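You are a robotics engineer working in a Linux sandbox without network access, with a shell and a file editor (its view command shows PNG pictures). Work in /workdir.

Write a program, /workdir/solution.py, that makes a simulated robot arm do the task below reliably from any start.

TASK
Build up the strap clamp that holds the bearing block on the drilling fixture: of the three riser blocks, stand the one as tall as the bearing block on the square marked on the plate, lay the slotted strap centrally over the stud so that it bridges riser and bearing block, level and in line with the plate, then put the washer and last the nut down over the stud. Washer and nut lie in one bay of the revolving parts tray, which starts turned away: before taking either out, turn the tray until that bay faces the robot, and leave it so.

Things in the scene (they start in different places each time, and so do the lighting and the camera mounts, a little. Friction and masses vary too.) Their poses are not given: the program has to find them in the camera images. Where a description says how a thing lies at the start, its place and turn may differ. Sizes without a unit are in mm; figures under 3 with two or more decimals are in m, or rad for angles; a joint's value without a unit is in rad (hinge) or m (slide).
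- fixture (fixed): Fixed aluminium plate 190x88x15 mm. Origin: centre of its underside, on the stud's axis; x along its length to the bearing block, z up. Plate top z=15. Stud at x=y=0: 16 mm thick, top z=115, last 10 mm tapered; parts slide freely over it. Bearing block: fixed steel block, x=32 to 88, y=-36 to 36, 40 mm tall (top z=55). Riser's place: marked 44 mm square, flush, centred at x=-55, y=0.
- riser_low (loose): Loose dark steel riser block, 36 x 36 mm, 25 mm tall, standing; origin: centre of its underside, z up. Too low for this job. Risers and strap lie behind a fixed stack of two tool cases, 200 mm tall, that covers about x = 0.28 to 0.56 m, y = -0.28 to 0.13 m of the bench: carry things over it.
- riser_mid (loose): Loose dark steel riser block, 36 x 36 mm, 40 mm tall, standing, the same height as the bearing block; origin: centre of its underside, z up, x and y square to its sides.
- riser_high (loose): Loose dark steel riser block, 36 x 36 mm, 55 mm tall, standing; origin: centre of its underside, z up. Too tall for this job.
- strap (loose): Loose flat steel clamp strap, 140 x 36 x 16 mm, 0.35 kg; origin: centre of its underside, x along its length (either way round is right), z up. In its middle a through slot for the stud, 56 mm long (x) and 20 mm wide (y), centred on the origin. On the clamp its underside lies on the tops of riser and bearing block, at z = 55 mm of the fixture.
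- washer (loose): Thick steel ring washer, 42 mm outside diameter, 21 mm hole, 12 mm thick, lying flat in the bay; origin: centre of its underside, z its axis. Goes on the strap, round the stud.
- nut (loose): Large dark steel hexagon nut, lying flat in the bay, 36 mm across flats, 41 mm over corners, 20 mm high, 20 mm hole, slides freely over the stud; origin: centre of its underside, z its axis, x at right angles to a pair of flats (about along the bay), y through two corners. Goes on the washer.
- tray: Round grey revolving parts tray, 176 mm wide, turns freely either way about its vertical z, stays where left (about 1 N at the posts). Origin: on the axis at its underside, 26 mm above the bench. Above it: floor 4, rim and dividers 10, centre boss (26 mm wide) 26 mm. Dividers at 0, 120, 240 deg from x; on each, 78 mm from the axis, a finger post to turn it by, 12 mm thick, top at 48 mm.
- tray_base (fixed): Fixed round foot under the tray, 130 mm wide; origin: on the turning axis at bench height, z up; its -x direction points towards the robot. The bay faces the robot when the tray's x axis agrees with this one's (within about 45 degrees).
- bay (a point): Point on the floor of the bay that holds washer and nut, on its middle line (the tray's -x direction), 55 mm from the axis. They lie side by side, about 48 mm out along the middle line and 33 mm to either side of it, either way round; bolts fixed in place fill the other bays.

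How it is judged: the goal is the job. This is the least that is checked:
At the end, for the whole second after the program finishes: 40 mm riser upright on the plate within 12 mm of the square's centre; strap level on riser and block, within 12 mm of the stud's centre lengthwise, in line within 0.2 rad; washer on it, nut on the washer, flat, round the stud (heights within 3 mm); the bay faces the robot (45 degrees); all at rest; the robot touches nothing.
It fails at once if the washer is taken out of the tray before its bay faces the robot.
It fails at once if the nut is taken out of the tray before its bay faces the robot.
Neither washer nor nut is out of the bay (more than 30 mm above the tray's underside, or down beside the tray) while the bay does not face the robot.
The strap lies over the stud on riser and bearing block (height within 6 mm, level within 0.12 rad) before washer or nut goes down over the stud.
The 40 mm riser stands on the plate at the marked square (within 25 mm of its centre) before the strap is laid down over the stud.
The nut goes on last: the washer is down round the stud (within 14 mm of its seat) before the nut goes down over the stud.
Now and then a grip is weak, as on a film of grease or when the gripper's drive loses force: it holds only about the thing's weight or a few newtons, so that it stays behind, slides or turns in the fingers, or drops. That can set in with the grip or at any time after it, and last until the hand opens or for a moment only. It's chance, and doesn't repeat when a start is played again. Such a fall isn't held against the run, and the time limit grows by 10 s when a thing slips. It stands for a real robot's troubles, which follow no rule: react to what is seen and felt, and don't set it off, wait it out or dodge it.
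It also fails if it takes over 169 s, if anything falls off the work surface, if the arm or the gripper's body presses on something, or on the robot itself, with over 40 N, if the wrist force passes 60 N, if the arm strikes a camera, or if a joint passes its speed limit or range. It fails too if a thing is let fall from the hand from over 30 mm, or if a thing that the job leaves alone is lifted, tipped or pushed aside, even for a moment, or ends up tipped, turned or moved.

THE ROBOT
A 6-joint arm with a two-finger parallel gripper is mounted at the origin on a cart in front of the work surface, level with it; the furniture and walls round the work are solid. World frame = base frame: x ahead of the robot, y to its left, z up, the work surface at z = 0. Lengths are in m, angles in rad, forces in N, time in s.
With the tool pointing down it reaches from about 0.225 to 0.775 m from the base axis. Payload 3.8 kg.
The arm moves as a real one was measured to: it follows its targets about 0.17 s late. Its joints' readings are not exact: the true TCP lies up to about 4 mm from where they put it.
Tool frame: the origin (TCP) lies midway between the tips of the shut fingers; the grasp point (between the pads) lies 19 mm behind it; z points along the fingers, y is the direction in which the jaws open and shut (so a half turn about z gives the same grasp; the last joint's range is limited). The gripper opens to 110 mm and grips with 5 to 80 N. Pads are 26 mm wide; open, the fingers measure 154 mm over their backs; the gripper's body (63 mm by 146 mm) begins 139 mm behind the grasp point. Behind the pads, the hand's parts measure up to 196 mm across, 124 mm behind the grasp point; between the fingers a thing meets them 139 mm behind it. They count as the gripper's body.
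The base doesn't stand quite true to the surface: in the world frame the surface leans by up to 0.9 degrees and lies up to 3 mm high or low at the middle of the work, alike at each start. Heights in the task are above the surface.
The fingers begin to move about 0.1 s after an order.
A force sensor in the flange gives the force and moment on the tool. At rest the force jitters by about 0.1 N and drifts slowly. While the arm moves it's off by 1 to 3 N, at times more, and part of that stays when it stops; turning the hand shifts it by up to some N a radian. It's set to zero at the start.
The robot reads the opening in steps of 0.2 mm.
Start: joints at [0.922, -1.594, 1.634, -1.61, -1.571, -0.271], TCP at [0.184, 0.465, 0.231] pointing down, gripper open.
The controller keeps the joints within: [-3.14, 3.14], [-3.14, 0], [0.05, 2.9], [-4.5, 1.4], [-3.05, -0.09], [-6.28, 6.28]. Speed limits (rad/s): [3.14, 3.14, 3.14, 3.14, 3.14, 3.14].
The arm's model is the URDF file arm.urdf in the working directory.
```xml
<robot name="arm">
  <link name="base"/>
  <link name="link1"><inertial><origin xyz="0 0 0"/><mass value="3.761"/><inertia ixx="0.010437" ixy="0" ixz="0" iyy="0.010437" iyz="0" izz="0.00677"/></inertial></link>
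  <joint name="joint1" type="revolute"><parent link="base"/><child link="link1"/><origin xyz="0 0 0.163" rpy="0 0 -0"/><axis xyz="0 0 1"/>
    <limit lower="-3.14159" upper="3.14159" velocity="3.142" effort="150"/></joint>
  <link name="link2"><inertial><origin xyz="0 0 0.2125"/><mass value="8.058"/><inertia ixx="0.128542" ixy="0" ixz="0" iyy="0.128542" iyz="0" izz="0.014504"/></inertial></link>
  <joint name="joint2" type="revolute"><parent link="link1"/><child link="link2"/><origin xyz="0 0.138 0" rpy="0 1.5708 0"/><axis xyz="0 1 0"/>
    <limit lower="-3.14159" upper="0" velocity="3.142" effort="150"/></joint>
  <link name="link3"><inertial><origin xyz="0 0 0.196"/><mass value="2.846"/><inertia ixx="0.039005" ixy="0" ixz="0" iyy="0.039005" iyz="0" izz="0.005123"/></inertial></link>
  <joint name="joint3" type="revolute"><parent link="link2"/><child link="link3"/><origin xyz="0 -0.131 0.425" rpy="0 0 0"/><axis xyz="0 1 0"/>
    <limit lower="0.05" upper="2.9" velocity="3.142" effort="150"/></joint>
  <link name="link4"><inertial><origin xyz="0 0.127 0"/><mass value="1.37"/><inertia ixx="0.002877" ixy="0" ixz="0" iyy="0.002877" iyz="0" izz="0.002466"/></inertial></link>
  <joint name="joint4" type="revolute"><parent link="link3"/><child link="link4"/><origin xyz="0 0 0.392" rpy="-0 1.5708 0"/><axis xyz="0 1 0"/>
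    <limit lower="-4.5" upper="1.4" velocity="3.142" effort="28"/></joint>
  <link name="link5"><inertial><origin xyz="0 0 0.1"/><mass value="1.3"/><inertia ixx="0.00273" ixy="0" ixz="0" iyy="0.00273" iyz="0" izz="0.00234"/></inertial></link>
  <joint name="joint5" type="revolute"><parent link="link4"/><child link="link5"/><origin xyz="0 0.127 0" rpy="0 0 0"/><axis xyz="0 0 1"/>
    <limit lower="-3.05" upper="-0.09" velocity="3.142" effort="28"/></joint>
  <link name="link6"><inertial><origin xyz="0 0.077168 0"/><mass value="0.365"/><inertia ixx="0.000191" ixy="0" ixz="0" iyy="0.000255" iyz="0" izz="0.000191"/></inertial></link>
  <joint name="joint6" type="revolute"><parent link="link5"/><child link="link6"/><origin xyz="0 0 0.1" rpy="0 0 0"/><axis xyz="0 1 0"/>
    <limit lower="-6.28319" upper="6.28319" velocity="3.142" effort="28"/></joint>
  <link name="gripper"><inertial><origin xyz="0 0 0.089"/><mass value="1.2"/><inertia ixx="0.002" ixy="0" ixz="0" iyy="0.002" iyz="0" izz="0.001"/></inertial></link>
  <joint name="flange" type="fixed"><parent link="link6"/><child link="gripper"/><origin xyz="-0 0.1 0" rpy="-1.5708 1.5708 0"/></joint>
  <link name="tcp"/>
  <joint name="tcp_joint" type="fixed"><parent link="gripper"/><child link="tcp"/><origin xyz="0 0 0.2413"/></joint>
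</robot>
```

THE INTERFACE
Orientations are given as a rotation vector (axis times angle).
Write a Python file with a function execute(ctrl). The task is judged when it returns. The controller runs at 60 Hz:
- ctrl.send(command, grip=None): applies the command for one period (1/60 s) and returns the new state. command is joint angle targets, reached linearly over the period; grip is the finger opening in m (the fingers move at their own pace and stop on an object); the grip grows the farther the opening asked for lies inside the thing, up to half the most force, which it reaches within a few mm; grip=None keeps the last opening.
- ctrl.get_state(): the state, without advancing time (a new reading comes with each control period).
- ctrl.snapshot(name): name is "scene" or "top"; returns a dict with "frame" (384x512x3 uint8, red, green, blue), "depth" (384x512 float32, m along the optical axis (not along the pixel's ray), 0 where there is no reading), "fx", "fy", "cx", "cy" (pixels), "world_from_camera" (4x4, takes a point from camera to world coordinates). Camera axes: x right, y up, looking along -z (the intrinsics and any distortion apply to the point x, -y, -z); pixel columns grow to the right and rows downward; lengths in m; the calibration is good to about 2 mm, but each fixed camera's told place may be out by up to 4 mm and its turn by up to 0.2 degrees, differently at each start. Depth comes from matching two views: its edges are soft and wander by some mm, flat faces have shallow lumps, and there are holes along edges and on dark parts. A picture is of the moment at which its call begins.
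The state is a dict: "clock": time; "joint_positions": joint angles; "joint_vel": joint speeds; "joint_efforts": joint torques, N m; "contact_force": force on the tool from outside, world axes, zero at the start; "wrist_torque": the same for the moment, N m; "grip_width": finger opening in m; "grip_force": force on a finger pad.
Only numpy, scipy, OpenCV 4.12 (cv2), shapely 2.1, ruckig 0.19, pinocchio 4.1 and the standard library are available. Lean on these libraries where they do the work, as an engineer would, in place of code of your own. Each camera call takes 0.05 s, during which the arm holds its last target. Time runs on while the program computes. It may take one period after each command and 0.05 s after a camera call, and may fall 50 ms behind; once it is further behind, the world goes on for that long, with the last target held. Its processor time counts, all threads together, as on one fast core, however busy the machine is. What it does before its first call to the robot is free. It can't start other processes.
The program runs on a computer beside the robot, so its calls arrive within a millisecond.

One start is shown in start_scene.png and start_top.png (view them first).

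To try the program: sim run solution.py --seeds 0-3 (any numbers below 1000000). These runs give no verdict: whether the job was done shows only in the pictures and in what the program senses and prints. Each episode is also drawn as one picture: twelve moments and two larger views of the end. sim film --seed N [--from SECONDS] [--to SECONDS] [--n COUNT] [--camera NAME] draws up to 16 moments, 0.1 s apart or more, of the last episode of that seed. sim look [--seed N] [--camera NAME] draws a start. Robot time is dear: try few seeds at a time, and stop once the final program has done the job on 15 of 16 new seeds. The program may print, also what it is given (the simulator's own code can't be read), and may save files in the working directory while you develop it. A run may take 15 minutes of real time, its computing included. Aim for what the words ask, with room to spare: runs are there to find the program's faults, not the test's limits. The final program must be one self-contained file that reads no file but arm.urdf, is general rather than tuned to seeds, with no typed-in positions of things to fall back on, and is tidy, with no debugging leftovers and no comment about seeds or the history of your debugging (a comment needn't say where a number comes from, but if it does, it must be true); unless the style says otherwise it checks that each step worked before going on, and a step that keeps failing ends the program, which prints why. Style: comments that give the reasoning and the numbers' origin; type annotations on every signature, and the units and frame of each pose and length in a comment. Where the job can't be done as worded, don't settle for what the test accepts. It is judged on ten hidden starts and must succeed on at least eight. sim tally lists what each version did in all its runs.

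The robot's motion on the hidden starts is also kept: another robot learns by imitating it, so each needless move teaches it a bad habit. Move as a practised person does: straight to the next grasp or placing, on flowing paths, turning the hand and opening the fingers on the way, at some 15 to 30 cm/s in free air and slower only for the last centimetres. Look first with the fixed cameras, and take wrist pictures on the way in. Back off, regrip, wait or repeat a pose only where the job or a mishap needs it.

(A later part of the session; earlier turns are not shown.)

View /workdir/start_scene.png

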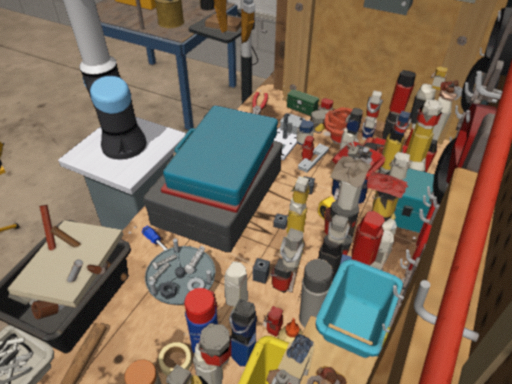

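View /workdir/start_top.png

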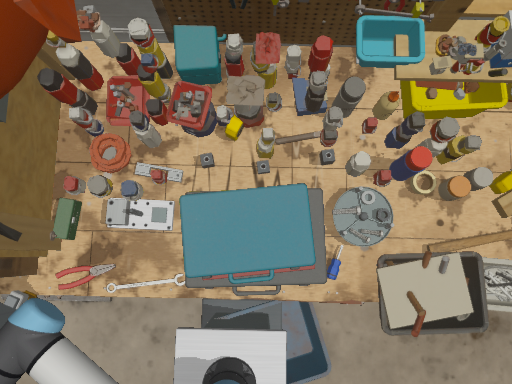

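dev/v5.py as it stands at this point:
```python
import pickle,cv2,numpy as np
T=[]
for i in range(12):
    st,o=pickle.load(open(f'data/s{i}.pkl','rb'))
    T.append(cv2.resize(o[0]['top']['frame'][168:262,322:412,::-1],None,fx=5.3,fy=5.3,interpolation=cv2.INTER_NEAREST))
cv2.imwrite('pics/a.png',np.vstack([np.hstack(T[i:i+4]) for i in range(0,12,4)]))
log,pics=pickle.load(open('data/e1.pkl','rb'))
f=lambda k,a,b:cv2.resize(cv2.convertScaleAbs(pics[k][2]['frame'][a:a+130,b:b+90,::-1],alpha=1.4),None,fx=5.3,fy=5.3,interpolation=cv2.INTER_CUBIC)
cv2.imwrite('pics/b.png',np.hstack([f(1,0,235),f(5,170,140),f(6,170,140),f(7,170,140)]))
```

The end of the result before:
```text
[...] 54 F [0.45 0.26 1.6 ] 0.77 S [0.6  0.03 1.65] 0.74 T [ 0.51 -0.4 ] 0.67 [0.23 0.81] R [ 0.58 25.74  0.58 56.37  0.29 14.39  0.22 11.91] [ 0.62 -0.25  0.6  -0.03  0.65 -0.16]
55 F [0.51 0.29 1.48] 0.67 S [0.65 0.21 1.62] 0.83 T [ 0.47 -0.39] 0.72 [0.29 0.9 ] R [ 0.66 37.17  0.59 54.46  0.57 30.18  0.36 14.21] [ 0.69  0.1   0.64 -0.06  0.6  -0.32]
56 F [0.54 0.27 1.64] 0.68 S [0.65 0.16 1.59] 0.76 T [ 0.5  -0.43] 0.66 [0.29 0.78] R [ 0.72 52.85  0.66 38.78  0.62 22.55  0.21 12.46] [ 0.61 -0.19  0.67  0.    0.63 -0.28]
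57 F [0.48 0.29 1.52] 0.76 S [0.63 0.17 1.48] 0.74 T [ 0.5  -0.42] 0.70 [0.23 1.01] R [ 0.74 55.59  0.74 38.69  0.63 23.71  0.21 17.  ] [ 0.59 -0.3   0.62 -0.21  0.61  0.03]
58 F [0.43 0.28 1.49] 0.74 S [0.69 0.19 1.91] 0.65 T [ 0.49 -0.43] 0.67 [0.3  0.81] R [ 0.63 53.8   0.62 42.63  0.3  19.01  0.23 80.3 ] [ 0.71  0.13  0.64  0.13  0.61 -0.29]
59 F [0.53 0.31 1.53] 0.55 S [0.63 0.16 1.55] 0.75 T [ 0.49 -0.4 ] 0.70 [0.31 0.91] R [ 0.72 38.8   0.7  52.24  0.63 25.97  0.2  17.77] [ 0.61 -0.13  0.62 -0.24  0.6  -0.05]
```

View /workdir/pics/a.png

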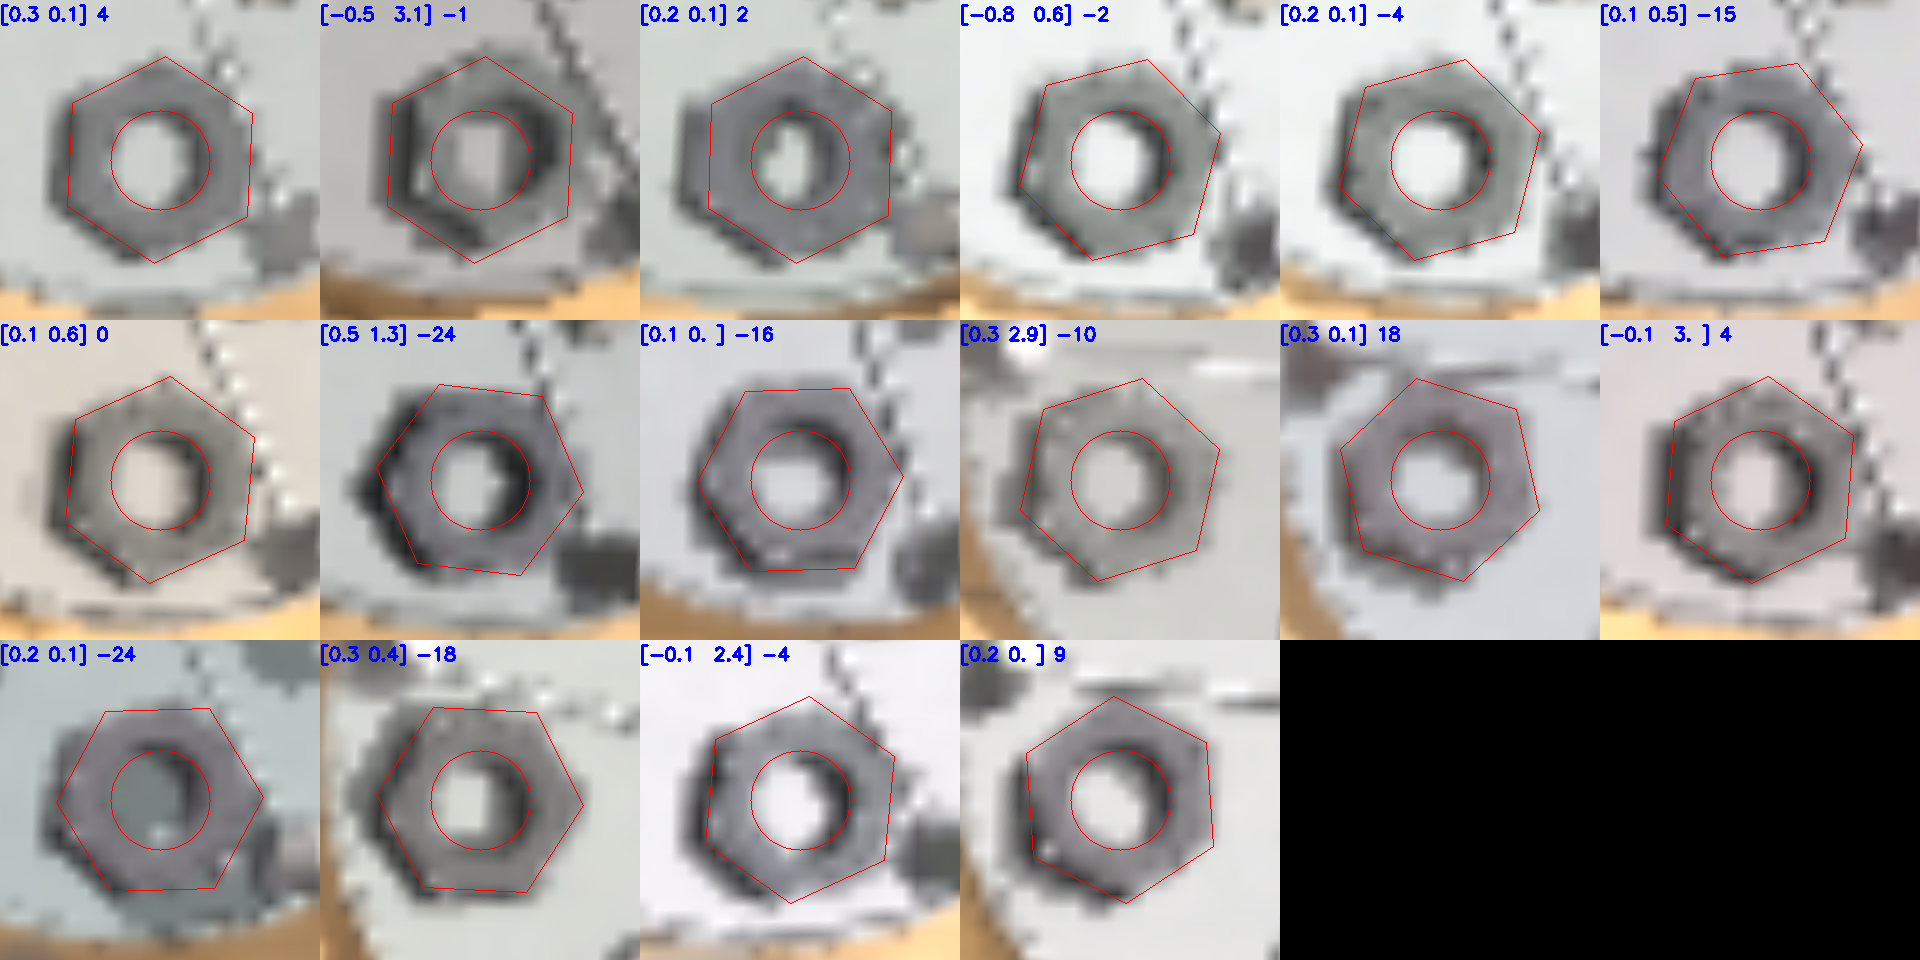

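```bash
cd /workdir; cat > dev/v6.py <<'E'
import pickle,cv2,numpy as np,sys
R=[]
for i in sys.argv[1:]:
    st,o=pickle.load(open(f'data/s{i}.pkl','rb'))
    a=cv2.resize(o[0]['top']['frame'][115:215,110:390,::-1],None,fx=4.5,fy=4.5,interpolation=cv2.INTER_CUBIC);cv2.putText(a,i,(10,30),0,1,(0,0,255),2)
    b=cv2.resize(o[0]['scene']['frame'][165:315,205:345,::-1],None,fx=3,fy=3,interpolation=cv2.INTER_CUBIC)
    R.append(np.hstack([a,b]))
cv2.imwrite('pics/a.png',np.vstack(R[:4]));cv2.imwrite('pics/b.png',np.vstack(R[4:]))
E
python dev/v6.py 15 19 43 54 25 24 31 12
```

View /workdir/pics/a.png

View /workdir/pics/b.png

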